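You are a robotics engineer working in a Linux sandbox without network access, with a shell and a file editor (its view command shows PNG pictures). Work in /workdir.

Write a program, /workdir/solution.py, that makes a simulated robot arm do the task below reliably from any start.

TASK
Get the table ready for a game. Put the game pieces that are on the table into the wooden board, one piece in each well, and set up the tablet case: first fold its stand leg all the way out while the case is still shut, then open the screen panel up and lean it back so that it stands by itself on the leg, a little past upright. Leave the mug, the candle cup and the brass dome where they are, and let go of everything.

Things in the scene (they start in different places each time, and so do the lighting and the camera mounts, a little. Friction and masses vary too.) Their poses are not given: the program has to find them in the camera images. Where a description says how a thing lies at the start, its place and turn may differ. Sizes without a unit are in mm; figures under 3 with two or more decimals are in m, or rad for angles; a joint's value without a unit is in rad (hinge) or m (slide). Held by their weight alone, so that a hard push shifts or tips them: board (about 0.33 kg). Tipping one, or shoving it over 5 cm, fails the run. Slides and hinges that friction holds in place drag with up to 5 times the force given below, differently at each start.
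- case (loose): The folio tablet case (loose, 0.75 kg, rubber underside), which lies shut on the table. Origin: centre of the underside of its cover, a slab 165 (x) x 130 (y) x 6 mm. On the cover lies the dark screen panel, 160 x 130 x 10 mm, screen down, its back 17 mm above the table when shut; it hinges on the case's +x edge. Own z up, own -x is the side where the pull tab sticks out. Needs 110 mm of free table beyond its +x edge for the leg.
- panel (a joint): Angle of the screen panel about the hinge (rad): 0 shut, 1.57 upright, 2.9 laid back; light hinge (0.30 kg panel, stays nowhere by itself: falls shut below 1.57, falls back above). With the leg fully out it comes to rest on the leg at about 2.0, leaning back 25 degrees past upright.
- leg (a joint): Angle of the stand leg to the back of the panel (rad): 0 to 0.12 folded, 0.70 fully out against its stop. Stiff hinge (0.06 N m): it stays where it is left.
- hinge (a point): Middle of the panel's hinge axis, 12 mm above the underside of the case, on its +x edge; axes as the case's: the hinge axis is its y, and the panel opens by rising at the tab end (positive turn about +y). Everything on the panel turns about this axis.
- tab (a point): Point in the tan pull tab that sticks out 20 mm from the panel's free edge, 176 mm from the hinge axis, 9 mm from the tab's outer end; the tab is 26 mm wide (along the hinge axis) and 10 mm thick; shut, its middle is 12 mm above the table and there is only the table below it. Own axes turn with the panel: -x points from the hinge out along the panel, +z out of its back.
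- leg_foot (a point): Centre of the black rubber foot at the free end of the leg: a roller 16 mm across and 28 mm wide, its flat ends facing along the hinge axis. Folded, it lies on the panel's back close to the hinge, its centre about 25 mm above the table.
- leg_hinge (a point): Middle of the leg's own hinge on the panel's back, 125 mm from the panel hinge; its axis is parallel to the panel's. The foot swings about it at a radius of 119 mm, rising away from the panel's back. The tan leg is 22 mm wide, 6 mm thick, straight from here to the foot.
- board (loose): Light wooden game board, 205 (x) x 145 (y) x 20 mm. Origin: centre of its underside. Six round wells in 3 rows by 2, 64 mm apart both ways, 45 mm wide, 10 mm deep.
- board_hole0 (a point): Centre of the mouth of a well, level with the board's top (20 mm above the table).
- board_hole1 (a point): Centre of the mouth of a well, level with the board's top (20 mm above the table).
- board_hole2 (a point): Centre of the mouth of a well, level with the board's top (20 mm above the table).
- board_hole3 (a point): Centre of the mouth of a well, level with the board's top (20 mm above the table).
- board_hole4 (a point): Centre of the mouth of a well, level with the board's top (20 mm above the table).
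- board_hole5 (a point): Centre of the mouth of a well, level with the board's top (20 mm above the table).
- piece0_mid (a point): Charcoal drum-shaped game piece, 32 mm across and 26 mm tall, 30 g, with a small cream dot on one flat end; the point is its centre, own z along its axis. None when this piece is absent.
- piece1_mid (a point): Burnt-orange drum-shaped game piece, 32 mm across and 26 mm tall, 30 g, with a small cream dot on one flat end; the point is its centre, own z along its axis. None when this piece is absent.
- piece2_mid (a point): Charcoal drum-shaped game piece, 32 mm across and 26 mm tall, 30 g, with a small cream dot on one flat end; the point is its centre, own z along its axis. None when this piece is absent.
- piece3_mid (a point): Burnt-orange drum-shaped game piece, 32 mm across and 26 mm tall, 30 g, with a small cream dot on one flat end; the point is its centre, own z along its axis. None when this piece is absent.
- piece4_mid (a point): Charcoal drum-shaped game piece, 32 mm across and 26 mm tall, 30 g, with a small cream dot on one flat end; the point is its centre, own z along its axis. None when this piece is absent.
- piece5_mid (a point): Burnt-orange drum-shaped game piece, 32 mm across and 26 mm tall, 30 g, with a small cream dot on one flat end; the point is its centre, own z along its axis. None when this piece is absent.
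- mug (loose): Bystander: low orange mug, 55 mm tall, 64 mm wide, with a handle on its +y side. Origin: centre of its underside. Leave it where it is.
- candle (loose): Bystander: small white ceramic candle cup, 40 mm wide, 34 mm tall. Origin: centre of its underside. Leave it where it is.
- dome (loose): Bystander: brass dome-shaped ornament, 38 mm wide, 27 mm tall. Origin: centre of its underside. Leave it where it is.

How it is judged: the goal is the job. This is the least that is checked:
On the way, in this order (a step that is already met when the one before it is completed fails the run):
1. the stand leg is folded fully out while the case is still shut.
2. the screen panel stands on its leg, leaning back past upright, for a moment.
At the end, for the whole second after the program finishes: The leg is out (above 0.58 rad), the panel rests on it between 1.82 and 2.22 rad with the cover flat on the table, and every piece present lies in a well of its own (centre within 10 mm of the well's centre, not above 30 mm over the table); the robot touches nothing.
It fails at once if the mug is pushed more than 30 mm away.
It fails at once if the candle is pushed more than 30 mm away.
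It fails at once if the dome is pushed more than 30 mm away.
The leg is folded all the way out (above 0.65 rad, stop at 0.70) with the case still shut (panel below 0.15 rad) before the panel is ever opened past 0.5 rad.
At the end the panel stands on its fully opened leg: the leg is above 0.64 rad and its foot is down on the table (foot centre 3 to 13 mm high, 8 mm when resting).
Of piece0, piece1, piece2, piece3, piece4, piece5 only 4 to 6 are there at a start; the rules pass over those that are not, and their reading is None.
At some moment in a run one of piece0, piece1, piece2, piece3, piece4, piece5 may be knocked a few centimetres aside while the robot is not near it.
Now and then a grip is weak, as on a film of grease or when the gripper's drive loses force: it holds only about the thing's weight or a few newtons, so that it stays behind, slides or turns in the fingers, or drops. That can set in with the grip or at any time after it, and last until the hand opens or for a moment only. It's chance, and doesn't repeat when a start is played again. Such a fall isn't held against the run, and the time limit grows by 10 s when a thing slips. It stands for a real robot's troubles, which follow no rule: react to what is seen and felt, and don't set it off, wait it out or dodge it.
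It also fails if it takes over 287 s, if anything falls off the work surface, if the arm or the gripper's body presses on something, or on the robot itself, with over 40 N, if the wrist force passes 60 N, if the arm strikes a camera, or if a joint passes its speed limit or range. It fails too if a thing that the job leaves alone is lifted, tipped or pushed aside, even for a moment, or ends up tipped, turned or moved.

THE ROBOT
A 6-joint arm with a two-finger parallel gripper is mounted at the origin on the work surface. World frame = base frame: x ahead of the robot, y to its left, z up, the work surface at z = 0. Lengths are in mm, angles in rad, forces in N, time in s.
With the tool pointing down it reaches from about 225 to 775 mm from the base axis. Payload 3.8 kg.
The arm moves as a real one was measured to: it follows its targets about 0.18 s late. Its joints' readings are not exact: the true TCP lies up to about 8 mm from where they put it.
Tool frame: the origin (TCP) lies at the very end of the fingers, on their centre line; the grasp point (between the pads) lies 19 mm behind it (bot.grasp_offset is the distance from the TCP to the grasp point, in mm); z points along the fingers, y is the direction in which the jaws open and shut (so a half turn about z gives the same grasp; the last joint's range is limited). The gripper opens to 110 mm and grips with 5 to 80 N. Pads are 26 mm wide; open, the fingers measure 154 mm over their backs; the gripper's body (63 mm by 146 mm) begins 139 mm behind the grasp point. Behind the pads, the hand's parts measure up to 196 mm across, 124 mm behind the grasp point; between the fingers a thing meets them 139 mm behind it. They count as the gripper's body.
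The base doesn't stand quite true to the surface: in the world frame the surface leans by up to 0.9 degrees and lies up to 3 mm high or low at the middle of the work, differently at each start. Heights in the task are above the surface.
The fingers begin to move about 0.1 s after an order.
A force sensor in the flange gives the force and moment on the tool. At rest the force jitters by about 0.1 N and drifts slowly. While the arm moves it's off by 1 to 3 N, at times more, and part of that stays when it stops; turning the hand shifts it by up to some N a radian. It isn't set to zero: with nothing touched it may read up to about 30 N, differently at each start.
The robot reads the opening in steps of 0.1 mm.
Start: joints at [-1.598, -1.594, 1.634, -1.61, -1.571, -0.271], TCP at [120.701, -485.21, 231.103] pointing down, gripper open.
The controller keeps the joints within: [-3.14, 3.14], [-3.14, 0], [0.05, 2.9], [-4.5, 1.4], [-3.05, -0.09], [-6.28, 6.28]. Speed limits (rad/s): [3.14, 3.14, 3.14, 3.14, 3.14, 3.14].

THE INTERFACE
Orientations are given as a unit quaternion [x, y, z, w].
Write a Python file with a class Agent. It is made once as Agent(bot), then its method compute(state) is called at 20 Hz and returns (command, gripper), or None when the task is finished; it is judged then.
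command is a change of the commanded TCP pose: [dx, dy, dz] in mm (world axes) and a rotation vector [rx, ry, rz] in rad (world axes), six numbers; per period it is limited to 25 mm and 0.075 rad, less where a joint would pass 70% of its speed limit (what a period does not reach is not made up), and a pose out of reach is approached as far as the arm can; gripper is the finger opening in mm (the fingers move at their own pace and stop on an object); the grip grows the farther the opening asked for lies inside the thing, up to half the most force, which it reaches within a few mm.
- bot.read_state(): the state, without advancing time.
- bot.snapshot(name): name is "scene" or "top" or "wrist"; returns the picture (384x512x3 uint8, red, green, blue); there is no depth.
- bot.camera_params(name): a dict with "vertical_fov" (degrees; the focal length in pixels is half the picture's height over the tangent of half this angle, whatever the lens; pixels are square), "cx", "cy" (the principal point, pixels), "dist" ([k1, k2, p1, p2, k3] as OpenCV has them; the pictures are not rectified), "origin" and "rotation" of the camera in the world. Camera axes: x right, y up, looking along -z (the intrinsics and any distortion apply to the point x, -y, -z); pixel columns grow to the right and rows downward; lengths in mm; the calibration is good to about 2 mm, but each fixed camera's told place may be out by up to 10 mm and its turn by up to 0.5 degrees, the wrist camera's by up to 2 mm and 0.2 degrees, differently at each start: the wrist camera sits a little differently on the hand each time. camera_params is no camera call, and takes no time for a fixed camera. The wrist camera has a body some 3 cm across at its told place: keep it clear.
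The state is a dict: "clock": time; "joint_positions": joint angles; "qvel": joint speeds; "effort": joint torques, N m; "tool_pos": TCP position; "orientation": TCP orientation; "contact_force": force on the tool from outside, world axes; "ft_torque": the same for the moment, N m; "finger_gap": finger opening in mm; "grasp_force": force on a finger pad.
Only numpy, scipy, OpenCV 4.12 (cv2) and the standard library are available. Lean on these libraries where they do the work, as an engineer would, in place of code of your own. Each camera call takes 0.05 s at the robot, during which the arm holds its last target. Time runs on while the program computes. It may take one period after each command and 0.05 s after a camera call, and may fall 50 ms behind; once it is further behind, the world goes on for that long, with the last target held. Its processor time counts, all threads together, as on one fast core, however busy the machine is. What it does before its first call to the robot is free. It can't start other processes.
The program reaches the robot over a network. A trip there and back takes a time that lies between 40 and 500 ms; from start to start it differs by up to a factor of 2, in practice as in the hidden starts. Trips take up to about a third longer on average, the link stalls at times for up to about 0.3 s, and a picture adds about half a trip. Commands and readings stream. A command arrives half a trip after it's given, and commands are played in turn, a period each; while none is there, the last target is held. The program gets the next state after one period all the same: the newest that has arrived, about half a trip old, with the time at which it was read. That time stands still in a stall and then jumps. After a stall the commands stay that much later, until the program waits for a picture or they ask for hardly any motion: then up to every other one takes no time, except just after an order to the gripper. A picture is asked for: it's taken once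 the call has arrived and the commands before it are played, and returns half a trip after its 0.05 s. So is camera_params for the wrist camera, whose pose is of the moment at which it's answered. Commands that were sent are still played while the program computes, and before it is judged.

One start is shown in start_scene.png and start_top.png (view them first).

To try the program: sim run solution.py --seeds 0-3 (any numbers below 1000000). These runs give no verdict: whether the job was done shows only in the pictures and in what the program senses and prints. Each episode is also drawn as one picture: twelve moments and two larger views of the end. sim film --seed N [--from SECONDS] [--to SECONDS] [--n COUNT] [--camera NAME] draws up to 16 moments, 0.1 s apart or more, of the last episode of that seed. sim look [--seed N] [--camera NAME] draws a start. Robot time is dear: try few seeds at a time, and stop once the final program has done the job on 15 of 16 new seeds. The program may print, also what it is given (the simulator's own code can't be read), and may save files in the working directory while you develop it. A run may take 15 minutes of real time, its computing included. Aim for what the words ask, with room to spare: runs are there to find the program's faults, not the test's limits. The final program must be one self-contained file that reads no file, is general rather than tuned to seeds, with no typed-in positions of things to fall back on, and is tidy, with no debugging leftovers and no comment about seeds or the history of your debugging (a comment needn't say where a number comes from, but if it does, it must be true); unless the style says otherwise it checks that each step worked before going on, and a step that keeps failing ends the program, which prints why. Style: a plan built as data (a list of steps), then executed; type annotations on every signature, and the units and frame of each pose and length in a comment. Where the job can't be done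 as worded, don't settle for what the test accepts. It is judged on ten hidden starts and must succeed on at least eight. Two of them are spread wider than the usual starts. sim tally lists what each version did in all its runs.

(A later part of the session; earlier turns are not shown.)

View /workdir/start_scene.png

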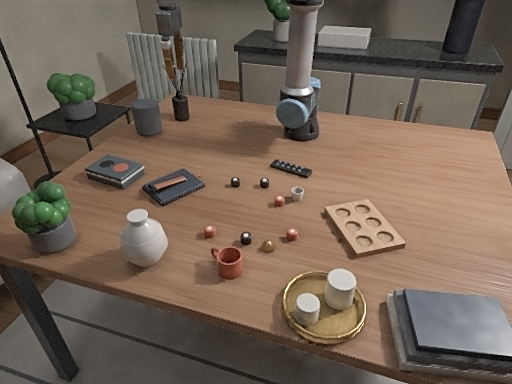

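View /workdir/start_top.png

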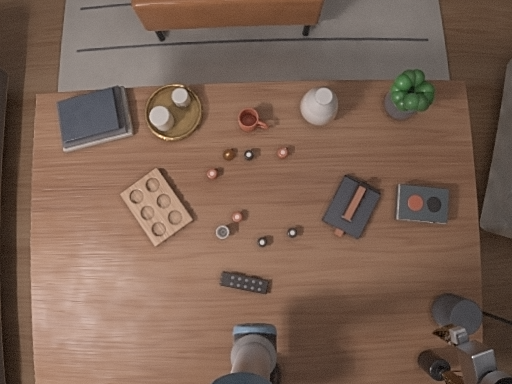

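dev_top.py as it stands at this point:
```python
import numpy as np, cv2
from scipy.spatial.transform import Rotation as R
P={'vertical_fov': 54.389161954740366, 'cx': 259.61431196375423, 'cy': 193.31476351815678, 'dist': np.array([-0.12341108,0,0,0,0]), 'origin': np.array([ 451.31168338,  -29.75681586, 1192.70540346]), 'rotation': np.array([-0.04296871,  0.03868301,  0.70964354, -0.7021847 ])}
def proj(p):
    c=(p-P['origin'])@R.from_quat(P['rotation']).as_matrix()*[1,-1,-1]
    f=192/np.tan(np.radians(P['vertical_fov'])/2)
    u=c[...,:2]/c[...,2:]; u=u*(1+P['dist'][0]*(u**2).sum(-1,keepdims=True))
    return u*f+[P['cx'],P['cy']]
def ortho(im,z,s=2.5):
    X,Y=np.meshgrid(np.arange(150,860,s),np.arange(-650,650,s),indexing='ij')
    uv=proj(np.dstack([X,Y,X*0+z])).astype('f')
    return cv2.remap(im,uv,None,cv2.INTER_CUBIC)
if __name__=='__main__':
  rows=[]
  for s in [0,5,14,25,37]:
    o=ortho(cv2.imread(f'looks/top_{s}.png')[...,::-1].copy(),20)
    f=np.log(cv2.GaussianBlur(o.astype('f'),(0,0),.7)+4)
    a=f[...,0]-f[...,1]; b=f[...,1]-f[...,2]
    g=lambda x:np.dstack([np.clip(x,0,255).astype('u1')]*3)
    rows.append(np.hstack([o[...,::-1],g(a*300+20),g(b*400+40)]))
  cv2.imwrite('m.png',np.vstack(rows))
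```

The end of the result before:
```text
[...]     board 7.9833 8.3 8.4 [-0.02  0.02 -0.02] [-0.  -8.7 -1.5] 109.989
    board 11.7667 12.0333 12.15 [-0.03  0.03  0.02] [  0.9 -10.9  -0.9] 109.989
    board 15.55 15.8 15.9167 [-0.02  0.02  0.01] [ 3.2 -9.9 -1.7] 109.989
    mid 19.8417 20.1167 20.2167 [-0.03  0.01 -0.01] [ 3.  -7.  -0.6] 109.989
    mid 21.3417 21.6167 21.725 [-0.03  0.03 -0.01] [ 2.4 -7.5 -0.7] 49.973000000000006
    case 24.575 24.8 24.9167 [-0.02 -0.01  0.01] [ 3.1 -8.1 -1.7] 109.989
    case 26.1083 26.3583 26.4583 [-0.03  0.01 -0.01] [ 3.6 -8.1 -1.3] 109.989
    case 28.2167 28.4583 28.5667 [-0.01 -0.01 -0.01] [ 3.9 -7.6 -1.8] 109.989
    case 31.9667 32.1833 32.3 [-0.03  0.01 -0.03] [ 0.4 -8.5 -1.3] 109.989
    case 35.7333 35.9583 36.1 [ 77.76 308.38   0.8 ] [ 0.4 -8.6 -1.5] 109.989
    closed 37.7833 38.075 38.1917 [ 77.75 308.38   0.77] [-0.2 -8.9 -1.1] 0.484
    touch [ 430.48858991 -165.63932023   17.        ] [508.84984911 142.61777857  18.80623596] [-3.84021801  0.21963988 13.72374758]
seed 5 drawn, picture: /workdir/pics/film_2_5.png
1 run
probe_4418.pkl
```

```bash
cd /workdir; cat > v.py <<'E'
import pickle,cv2,numpy as np
from scipy.spatial.transform import Rotation as R
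np.set_printoptions(precision=3,suppress=True,linewidth=160)
log,pics=pickle.load(open('data/probe_4418.pkl','rb'))
w=pics[2:]
for t,im,p,st,_,_ in w:
    Rt=R.from_quat(st['orientation']); print(t,Rt.inv().apply(p['origin']-st['tool_pos']),(Rt.inv()*R.from_quat(p['rotation'])).as_euler('xyz',degrees=True),st['joint_positions'])
print({k:v for k,v in w[0][2].items()})
im=[x[1][...,::-1] for x in w]+[pics[1][1][...,::-1]]
cv2.imwrite('m.png',np.vstack([np.hstack(im[i*3:i*3+3]) for i in range(4)]))
for st,p,y,g in log[-75:-12:2]: print(st['clock'],p[2],st['tool_pos'][2],st['contact_force'])
E
python3 v.py
```

View /workdir/m.png

```text
board [ -84.017    5.266 -220.872] [165.491   0.018 -90.008] [ 0.079 -1.222  1.564 -1.912 -1.571  0.428]
board [ -84.      5.25 -220.83] [165.489   0.017 -90.008] [ 0.079 -1.223  1.564 -1.912 -1.571 -1.143]
board [ -84.003    5.288 -220.839] [165.491   0.018 -90.009] [ 0.079 -1.223  1.564 -1.912 -1.571 -2.714]
mid [ -84.021    5.281 -220.857] [165.489   0.016 -90.008] [-0.261 -1.498  1.824 -1.897 -1.571 -4.973]
mid [ -84.028    5.29  -220.859] [165.493   0.019 -90.01 ] [-0.242 -1.359  1.8   -2.012 -1.571 -4.954]
case [ -84.009    5.271 -220.834] [165.489   0.022 -90.008] [-0.685 -1.53   1.94  -1.981 -1.571 -4.455]
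case [ -84.015    5.287 -220.854] [165.488   0.017 -90.009] [-0.552 -1.418  1.871 -2.024 -1.571 -4.321]
case [ -84.01     5.263 -220.859] [165.489   0.019 -90.011] [-0.88  -1.603  2.07  -2.038 -1.571 -4.65 ]
case [ -84.025    5.265 -220.878] [165.491   0.015 -90.008] [-0.685 -1.53   1.94  -1.981 -1.571 -6.026]
case [ -84.011    5.309 -220.871] [165.493   0.016 -90.014] [ 0.14  -1.368  1.793 -1.994 -1.865 -6.282]
closed [ -84.021    5.293 -220.907] [165.495   0.015 -90.009] [ 0.207 -1.328  1.894 -2.118 -1.864 -6.223]
{'vertical_fov': 59.50290527460206, 'cx': 252.4497960966435, 'cy': 190.70286380173093, 'dist': array([0.028, 0.   , 0.   , 0.   , 0.   ]), 'origin': array([682.734, 158.224, 310.849]), 'rotation': array([ 0.073, -0.103,  0.813, -0.569])}
40.175 27.799999999999976 30.135443122667862 [ 0.206 -8.523 -0.766]
40.2667 27.399999999999977 29.764769846872152 [-0.122 -9.21  -0.946]
40.3833 26.99999999999998 29.277598552203866 [-0.279 -9.005 -0.28 ]
40.4833 26.59999999999998 28.912899580937314 [-0.255 -9.079 -0.754]
40.5833 26.19999999999998 28.513283103903696 [ 0.37  -8.953 -1.08 ]
40.6667 25.799999999999983 28.141138917591512 [ 0.482 -8.375 -0.821]
40.7917 25.399999999999984 27.652685103591054 [-0.253 -8.819 -0.676]
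40.9 24.999999999999986 27.215668734768563 [-0.546 -8.383 -0.194]
40.9917 24.599999999999987 26.855941062249936 [-0.009 -9.195 -0.579]
41.1 24.19999999999999 26.43365204350257 [ 0.261 -8.688 -0.193]
41.2 23.79999999999999 26.08012593489722 [ 0.73  -8.63  -0.142]
41.3 23.39999999999999 25.637430052580648 [ 0.735 -8.478 -0.637]
41.3917 22.999999999999993 25.330217275051798 [ 0.575 -8.197 -0.164]
41.4833 22.599999999999994 24.91418030235939 [ 0.36  -8.691 -0.611]
41.6 22.199999999999996 24.464583143729076 [ 0.614 -8.418 -1.47 ]
41.6917 21.799999999999997 24.119396441058463 [ 0.512 -8.48  -1.43 ]
41.7667 21.4 23.803997407896432 [ 0.518 -8.391 -0.852]
41.9 21.0 23.317886166219317 [ 0.132 -8.34  -1.2  ]
42.0 20.6 22.86552398709961 [ 0.285 -8.532 -0.657]
42.0917 20.200000000000003 22.495377500026212 [ 0.087 -8.404 -1.219]
42.1917 19.800000000000004 22.10897479624714 [-0.332 -8.561 -1.147]
42.3 19.400000000000006 21.643853702257992 [-0.006 -8.734 -1.615]
42.3833 19.000000000000007 21.328790383896717 [-0.577 -8.795 -1.167]
42.475 18.60000000000001 20.940775955120237 [-0.461 -8.479 -1.315]
42.6 18.20000000000001 20.435327824104213 [-0.829 -8.737 -1.254]
42.675 17.80000000000001 20.145768121722362 [-0.794 -8.497 -0.958]
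42.775 17.400000000000013 19.79328553438348 [-0.718 -8.581  0.064]
42.8917 17.000000000000014 19.48823363305974 [-1.696 -8.282  2.447]
42.9667 17.000000000000014 19.290957750735565 [-2.328 -8.028  4.909]
43.0917 17.000000000000014 19.058996374923446 [-3.217 -8.42   8.132]
43.2 17.000000000000014 18.891867394083175 [-4.074 -8.576 10.956]
43.3 17.000000000000014 18.827592419010127 [-3.728 -8.738 12.328]
```

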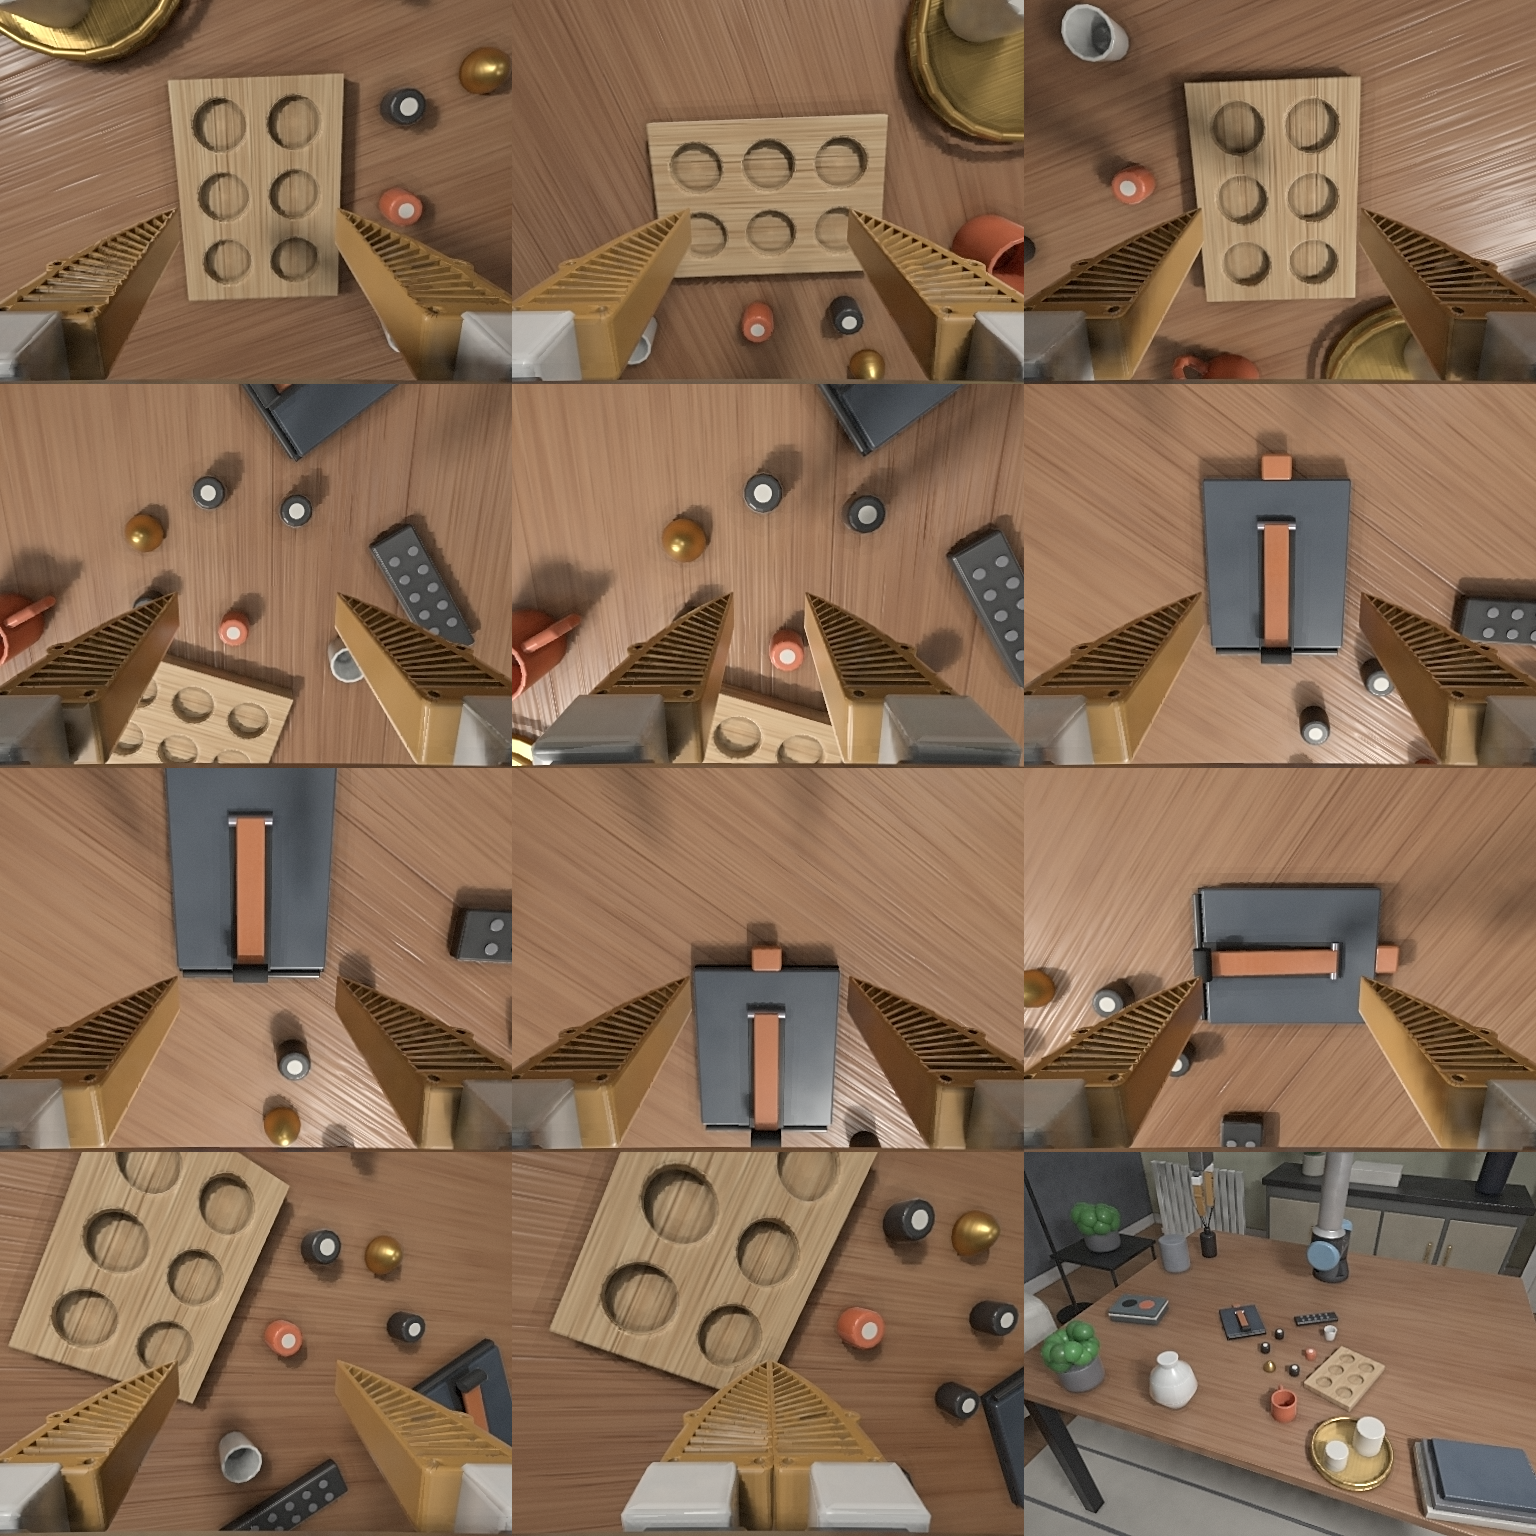

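```bash
cd /workdir; cat > v2.py <<'E'
import pickle,cv2,numpy as np
from scipy.spatial.transform import Rotation as R
log,pics=pickle.load(open('data/probe_4418.pkl','rb'))
def proj(P,p):
    c=(p-P['origin'])@R.from_quat(P['rotation']).as_matrix()*[1,-1,-1]
    f=192/np.tan(np.radians(P['vertical_fov'])/2)
    u=c[...,:2]/c[...,2:]; u=u*(1+P['dist'][0]*(u**2).sum(-1,keepdims=True))
    return u*f+[P['cx'],P['cy']]
w=[x for x in pics[2:] if x[0]=='case'][:4]
out=[]
a=0.628
for t,im,p,*_ in w:
    Y,X=np.meshgrid(np.arange(-90,90,1/3),np.arange(-120,120,1/3),indexing='ij')
    W=np.dstack([454+np.cos(a)*X-np.sin(a)*Y,-198+np.sin(a)*X+np.cos(a)*Y,X*0+17])
    o=cv2.remap(im,proj(p,W).astype('f'),None,cv2.INTER_CUBIC)[...,::-1]
    o=(255*(o/255)**.7).astype('u1')
    for k in range(0,720,30): o[:8,k]=255
    for k in range(0,540,30): o[k,:8]=255
    out.append(o)
cv2.imwrite('m.png',np.vstack([np.hstack(out[:2]),np.hstack(out[2:])]))
E
python3 v2.py
```

View /workdir/m.png

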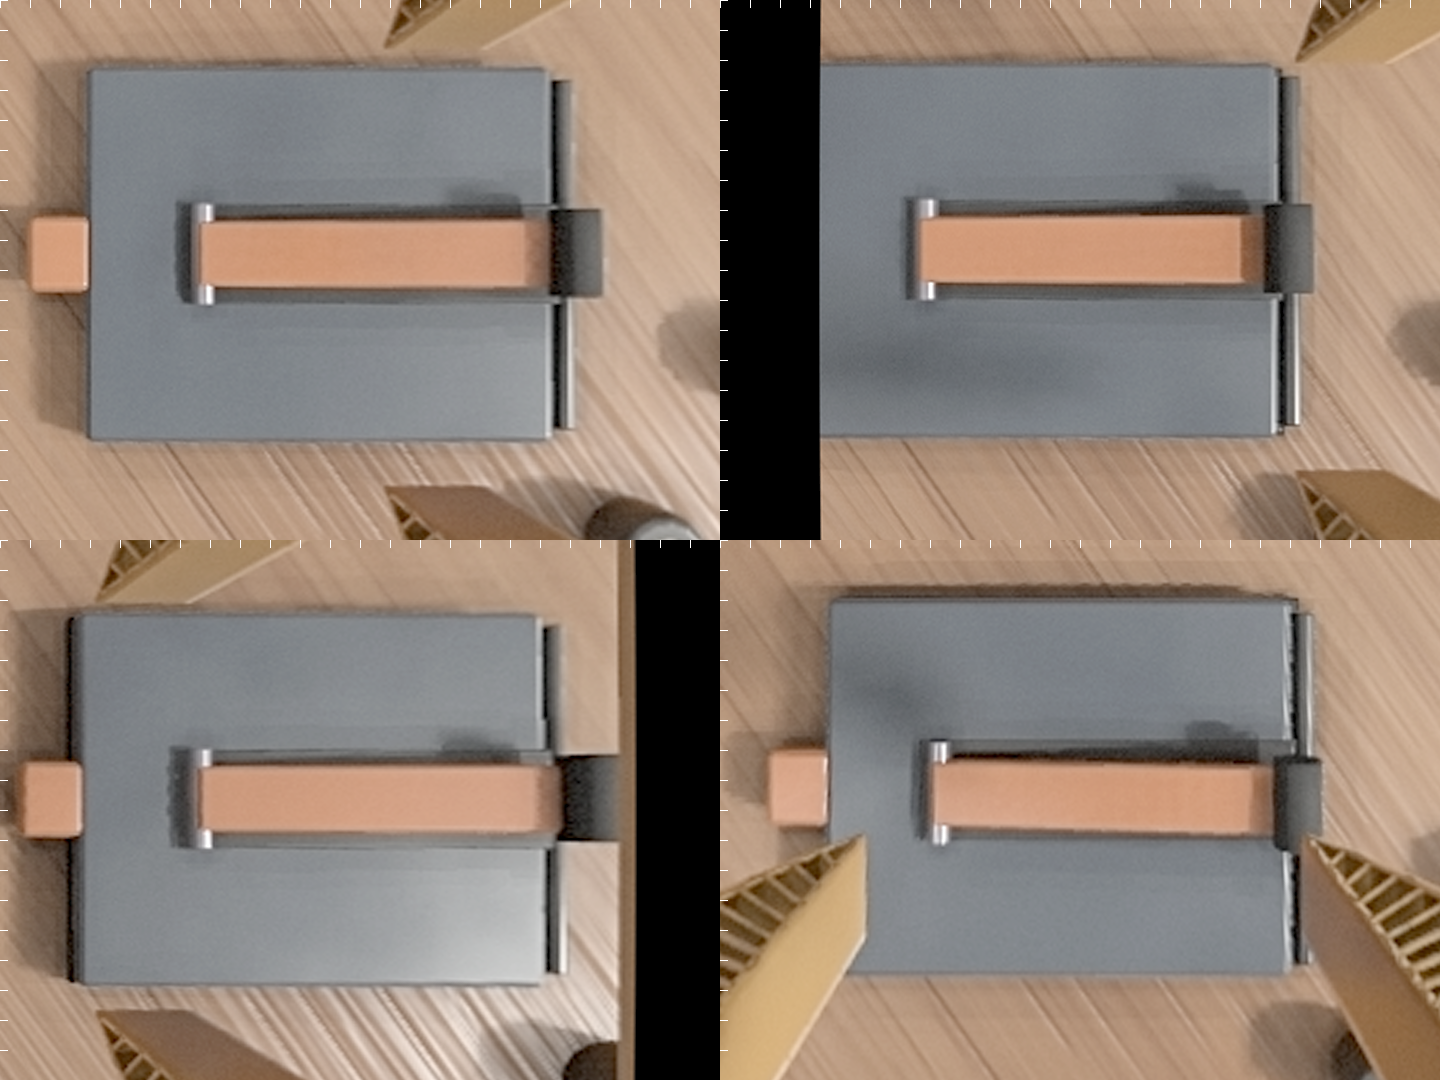

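```bash
cd /workdir; cat > v3.py <<'E'
import pickle,cv2,numpy as np
log,pics=pickle.load(open('data/probe_4418.pkl','rb'))
w=pics[2:]
out=[]
for k,box in ((5,(140,30,380,300)),(2,(130,50,370,320)),(4,(130,40,370,310))):
    im=w[k][1].astype('f')[box[1]:box[3],box[0]:box[2]]
    g=lambda x:np.dstack([np.clip(x,0,255).astype('u1')]*3)
    f=np.log(im+4);a=f[...,0]-f[...,1];b=f[...,1]-f[...,2]
    out.append(np.hstack([im[...,::-1].astype('u1'),g((im@[1,0,-1])*1.6+60),g((im@[-.5,2,-1.3])*2.5),g((a-b)*400+100)]))
cv2.imwrite('m.png',cv2.resize(np.vstack(out),None,fx=1.8,fy=1.8,interpolation=cv2.INTER_CUBIC))
im=w[4][1]
for n,(x,y) in dict(dot=(251,109),ring=(251,96),dot2=(353,130),orange=(275,253),odot=(275,271),dome=(165,160),tab=(100,100),shadow=(272,80),remote=(470,230),mug=(15,250),case=(370,30)).items(): print(n,im[y,x])
print(w[5][1][200,176:186],w[5][1][200,236:246])
E
python3 v3.py
```

View /workdir/m.png

```text
dot [218 213 201]
ring [82 82 80]
dot2 [159 155 146]
orange [104  49  29]
odot [225 220 208]
dome [187 154  87]
tab [165 126  96]
shadow [98 74 57]
remote [104 100  97]
mug [84 33 15]
case [67 71 75]
[[147 112  86]
 [150 116  90]
 [147 113  88]
 [145 113  89]
 [126  97  76]
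 [112  87  69]
 [101  82  68]
 [109  97  88]
 [ 82  76  72]
 [ 93  92  93]] [[ 62  60  59]
 [ 40  35  31]
 [ 45  33  26]
 [ 48  27  15]
 [106  72  54]
 [167 120  96]
 [186 131 101]
 [191 130  98]
 [190 127  93]
 [190 125  90]]
```

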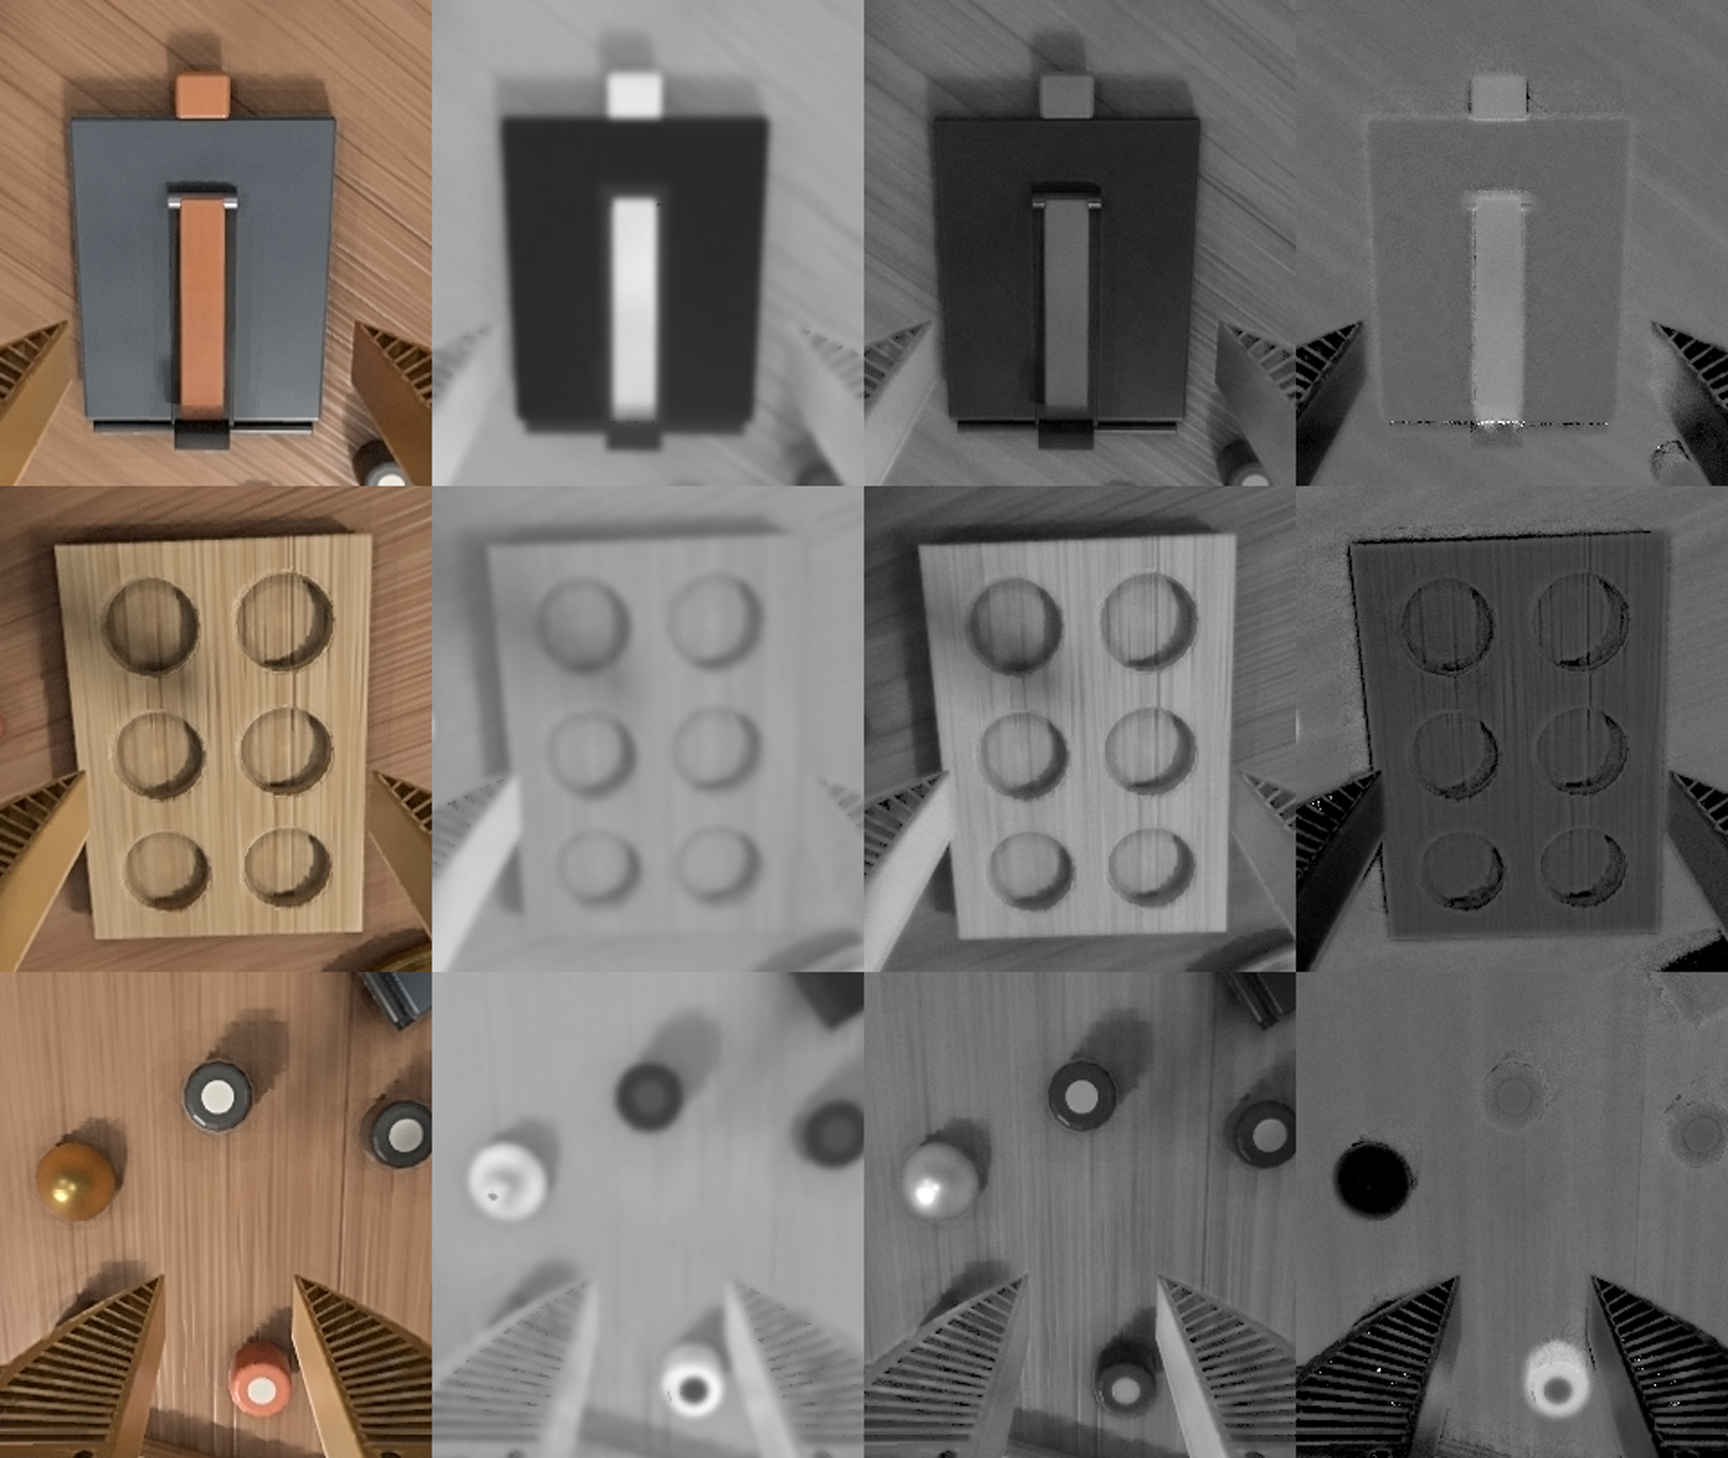

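```bash
cd /workdir; cat > fit0.py <<'E'
import pickle,cv2,numpy as np,itertools,time
from scipy.spatial.transform import Rotation as R
from scipy.optimize import least_squares
from scipy.ndimage import map_coordinates
np.set_printoptions(precision=3,suppress=True,linewidth=160)
log,pics=pickle.load(open('data/probe_4418.pkl','rb'))
def proj(v,p,m):
    P=v[2]; Rt=R.from_quat(v[3]['orientation']).as_matrix()
    o=P['origin']+Rt@[m[0],m[1],0]; Rc=R.from_quat(P['rotation']).as_matrix()@R.from_rotvec(m[2:5]).as_matrix()
    c=(p-o)@Rc*[1,-1,-1]
    f=192/np.tan(np.radians(P['vertical_fov'])/2)*(1+m[5])
    u=c[...,:2]/c[...,2:]; u=u*(1+P['dist'][0]*(u**2).sum(-1,keepdims=True))
    return u*f+[P['cx'],P['cy']]
def box(x,y,z): return np.array(list(itertools.product(x,y,z)),float)
def place(q,v): return v@R.from_euler('xyz',[q[4],q[5],q[3]]).as_matrix().T+q[:3]
def board(q): return [(place(q,box((-102.5-q[6],102.5+q[6]),(-72.5-q[7],72.5+q[7]),(20,))),1)]
def case(q):
    body=np.vstack([box((-82.5,77.5),(-65-q[7],65+q[7]),(7,17)),box((-82.5,82.5),(-65-q[7],65+q[7]),(0,6)),box((86+q[8],),(-60,60),(12,))])
    leg=box((0,111),(-11,11),(-3,3))@R.from_euler('y',-q[6]).as_matrix().T+[-42.5,0,21+q[9]]
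    return [(place(q,body),-1),(place(q,box((-102.5,-82.5),(-13,13),(7,17))),1),(place(q,leg),1)]
def fit(model,q0,sig,views,w,msig):
    x0=np.r_[q0,np.zeros(6)]; s=np.r_[sig,msig]; x=x0.copy(); n=len(q0)
    ims=[cv2.GaussianBlur(v[1].astype('f')@np.float32(w),(0,0),0.8) for v in views]
    for reach in (20,8,4,3):
        obs=[]
        for v,im in zip(views,ims):
            parts=model(x[:n]); off=0; I=[];J=[];T=[];S=[]
            uv=proj(v,np.vstack([p for p,_ in parts]),x[n:])
            for p,sg in parts:
                h=cv2.convexHull(uv[off:off+len(p)].astype('f'),returnPoints=False).ravel()+off; off+=len(p)
                for i,j in zip(h,np.roll(h,-1)):
                    L=np.linalg.norm(uv[i]-uv[j])
                    for t in np.arange(4,L-4,4)/L: I.append(i);J.append(j);T.append(t);S.append(sg)
            I,J,T,S=map(np.array,(I,J,T,S)); T=T[:,None]
            p=uv[I]*(1-T)+uv[J]*T; d=uv[J]-uv[I]; nn=np.c_[d[:,1],-d[:,0]]/np.linalg.norm(d,axis=1)[:,None]
            k=np.arange(-reach-1,reach+1.01,.5); g=p[:,None]+nn[:,None]*k[None,:,None]
            pr=map_coordinates(im,[g[...,1],g[...,0]],order=1,cval=np.nan)
            gr=np.nan_to_num((pr[:,:-4]-pr[:,4:])*S[:,None]); b=gr[:,1:-1].argmax(1)+1; r=np.arange(len(b))
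            a0,a1,a2=gr[r,b-1],gr[r,b],gr[r,b+1]; ok=(a1>6)&(a1>a0)&(a1>a2)
            e=k[b+2]+.25*(a0-a2)/np.minimum(a0-2*a1+a2,-1e-6)
            obs.append((v,I[ok],J[ok],T[ok],nn[ok],(p+nn*e[:,None])[ok],len(ok)))
        def res(x):
            V=np.vstack([p for p,_ in model(x[:n])])
            return np.concatenate([((proj(v,V[I]*(1-T)+V[J]*T,x[n:])-t)*nn).sum(1) for v,I,J,T,nn,t,_ in obs]+[(x-x0)/s])
        r=least_squares(res,x,x_scale=s,loss='cauchy',f_scale=reach/5,max_nfev=15); x=r.x
    e=r.fun[:-len(x)]; print('inl',(abs(e)<1).sum()/sum(o[-1] for o in obs),np.median(abs(e)),x[:n],x[n:n+2],np.degrees(x[n+2:n+5]),x[-1])
    return x,obs
w=pics[2:]
ms=[1.5,1.5,.003,.003,.003,1e-5]
for sd in (1e-3,2):
  t=time.time();fit(board,[602,182,0,2.79,0,0,0,0],[30,30,30,.2,.01,.01,sd,sd],w[:3],[-.5,2,-1.3],ms);print(time.time()-t)
  x,obs=fit(case,[454,-198,0,.628,0,0,0.05,0,0,0],[30,30,30,.2,.01,.01,.2,sd,sd,sd],w[5:9],[1,0,-1],ms)
ms[-1]=.01
fit(case,[454,-198,0,.628,0,0,0.05,0,0,0],[30,30,30,.2,.01,.01,.2,sd,sd,sd],w[5:9],[1,0,-1],ms)
out=[]
for v,*_,t,_ in obs:
    im=cv2.resize(v[1][...,::-1],None,fx=2,fy=2)
    for p in t: cv2.circle(im,(p*2+.5).round().astype(int),1,(0,255,0))
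    for p,_ in case(x[:10]): cv2.polylines(im,[cv2.convexHull((proj(v,p,x[10:])*2+.5).round().astype('i4'))],True,(255,255,255))
    out.append(im[:,150:850])
cv2.imwrite('m.png',np.vstack([np.hstack(out[:2]),np.hstack(out[2:])]))
E
python3 fit0.py
```

View /workdir/m.png

```text
inl 0.9089285714285714 0.2042255717454623 [602.024 178.901  -1.247   2.83    0.009  -0.006  -0.      0.   ] [ 1.639 -1.905] [-0.097 -0.037 -0.003] 6.539019267776537e-09
0.09305000305175781
inl 0.7933884297520661 0.25067756150446796 [ 450.332 -204.649   -8.901    0.609   -0.001   -0.018    0.083   -0.       0.       0.   ] [ 1.655 -4.999] [ 0.068  0.517 -0.99 ] -5.708088464091938e-09
inl 0.9107142857142857 0.17122331752128173 [602.023 178.884  -2.553   2.83    0.001  -0.005   0.124   0.416] [ 2.559 -1.929] [ 0.107 -0.03  -0.001] 2.220285728848944e-09
0.08077287673950195
inl 0.815653964984552 0.18989477288008683 [ 450.404 -204.277   -6.2      0.61     0.005   -0.009    0.069   -0.794   -0.077   -0.025] [ 1.884 -4.098] [-0.055  0.321 -1.053] -9.225906662971211e-09
inl 0.811534500514933 0.17604185745594095 [ 450.435 -204.369    1.11     0.609    0.005   -0.011    0.064   -0.765   -0.015    0.457] [ 5.146 -4.054] [ 0.198  0.341 -1.051] -0.02724761332836986
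```

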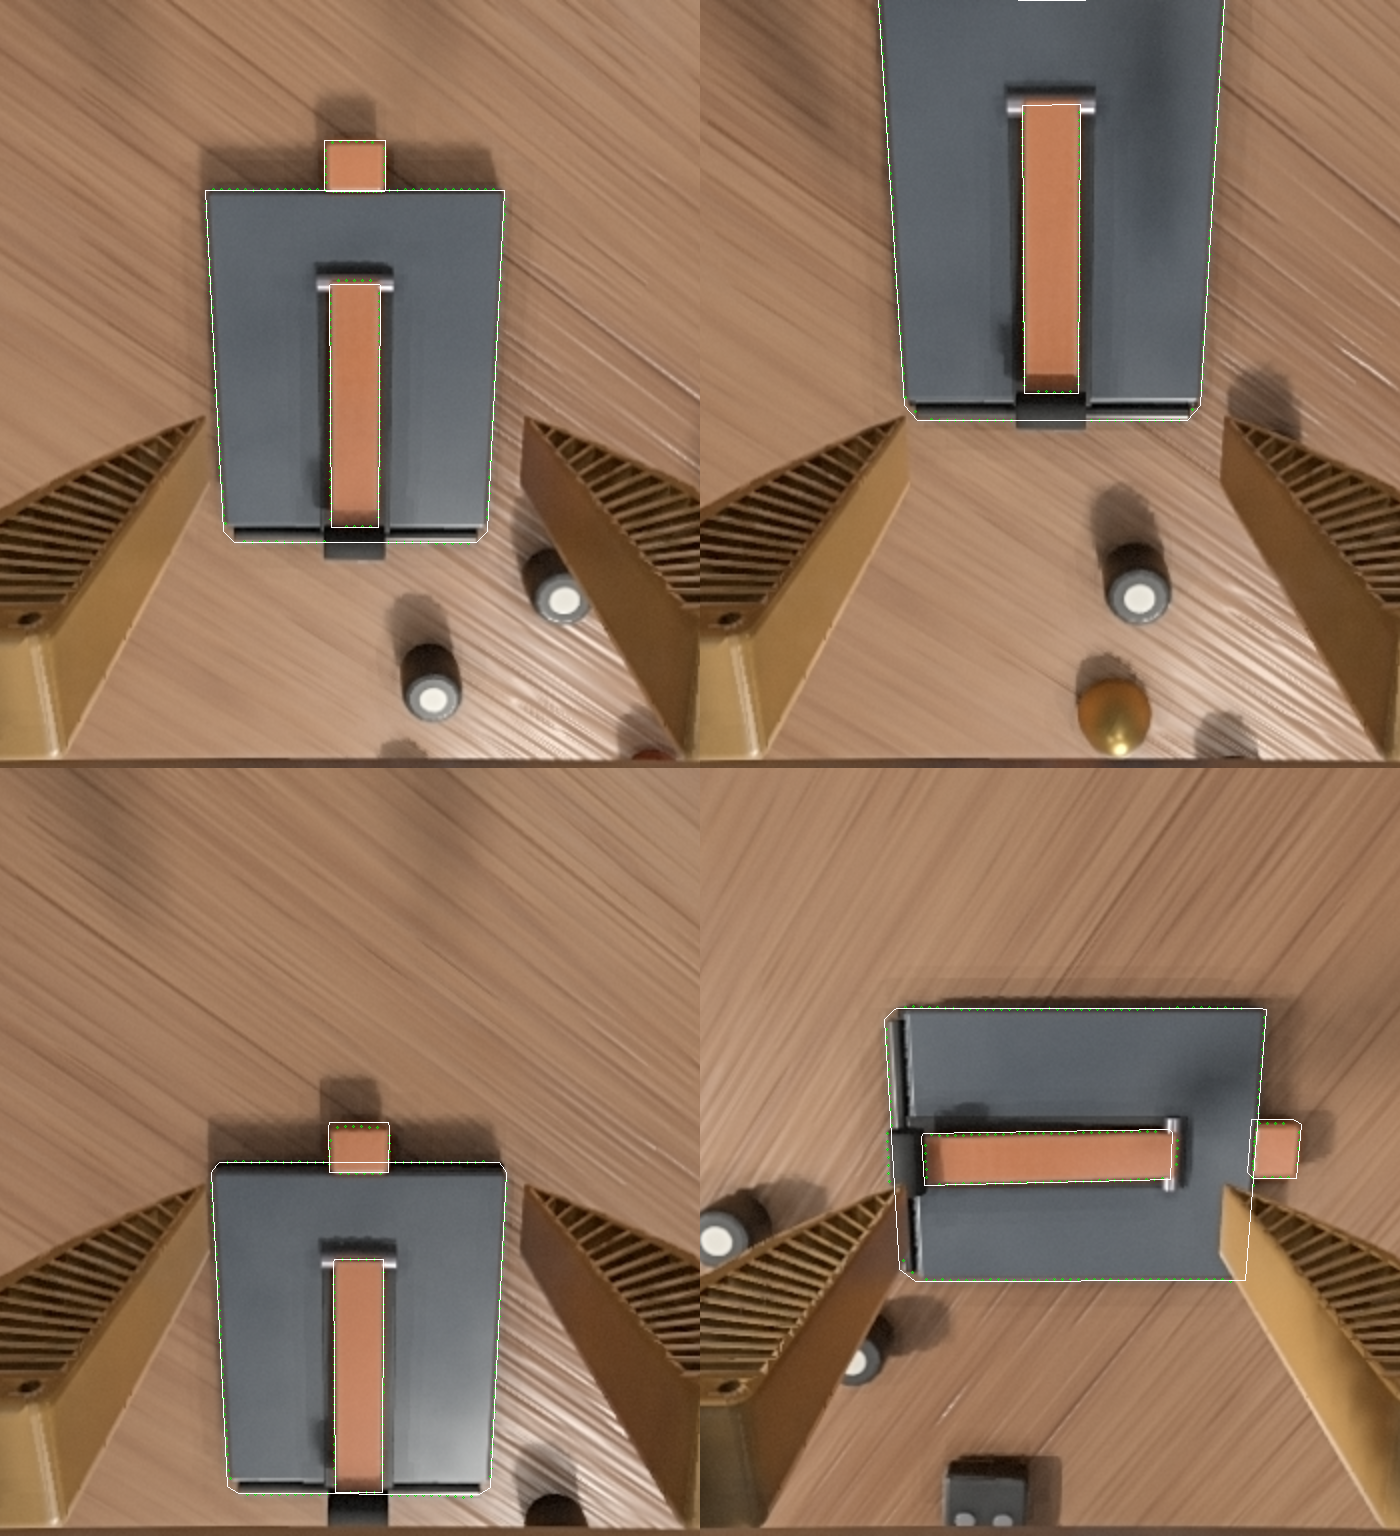

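```bash
cd /workdir; for s in $(seq 40 99); do f=$(sim look --seed $s --camera top | awk '{print $2}'); mv $f looks/top_$s.png; done
cat > dev3.py <<'E'
from dev_top import *
from scipy import ndimage as ni
np.set_printoptions(precision=2,suppress=True,linewidth=160)
S=2.
def ring(r,w):
    g=np.arange(-int((r+w)/S)-1,int((r+w)/S)+2)*S; return (abs(np.hypot(*np.meshgrid(g,g))-r)<=w)
def mean(im,k): return cv2.filter2D(im.astype('f'),-1,k.astype('f')/k.sum())
rows=[]
for s in range(100):
    o=ortho(cv2.imread(f'looks/top_{s}.png')[...,::-1].copy(),26,S).astype('f')
    f=np.log(cv2.GaussianBlur(o,(0,0),1/S)+4); t=np.median(f.reshape(-1,3),0); f=f-t
    B=f[...,2]; inner=mean(B,ring(0,4.5)); mx=cv2.dilate(B,ring(12,1).astype('u1'))
    sc=inner-mx
    warm=f[...,0]-f[...,2]; red=f[...,0]-2*f[...,1]+f[...,2]
    k=ring(12,2); rw=mean(warm,k); rr=mean(red,k); ow=mean(warm,ring(25,2))
    for i,j in np.argwhere((sc==ni.maximum_filter(sc,11))&(sc>0.15)):
        rows.append([s,150+i*S,-650+j*S,sc[i,j],inner[i,j],rw[i,j],rr[i,j],ow[i,j],warm[i,j]])
rows=np.array(rows); np.save('rows.npy',rows)
im=np.full((1000,1500,3),255,'u1')
for n,(a,b,ra,rb) in enumerate([(3,4,(0,1.5),(-.5,1.5)),(3,6,(0,1.5),(-.6,.5)),(5,6,(-.8,1),(-.6,.5)),(3,7,(0,1.5),(-.8,.5)),(2,1,(-650,650),(150,860)),(3,8,(0,1.5),(-.8,.5))]):
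    ox,oy=n%3*500,n//3*500; cv2.rectangle(im,(ox,oy),(ox+499,oy+499),(0,0,0)); cv2.putText(im,f'{a}{ra} {b}{rb}',(ox+5,oy+15),0,.5,(0,0,0))
    for r in rows:
        c=(0,0,255) if r[3]>.4 and r[4]>.5 and r[6]>-.1 else (255,0,0)
        cv2.circle(im,(int(ox+500*(r[a]-ra[0])/(ra[1]-ra[0])),int(oy+500-500*(r[b]-rb[0])/(rb[1]-rb[0]))),1,c)
cv2.imwrite('m.png',im)
E
python3 dev3.py
```

View /workdir/m.png

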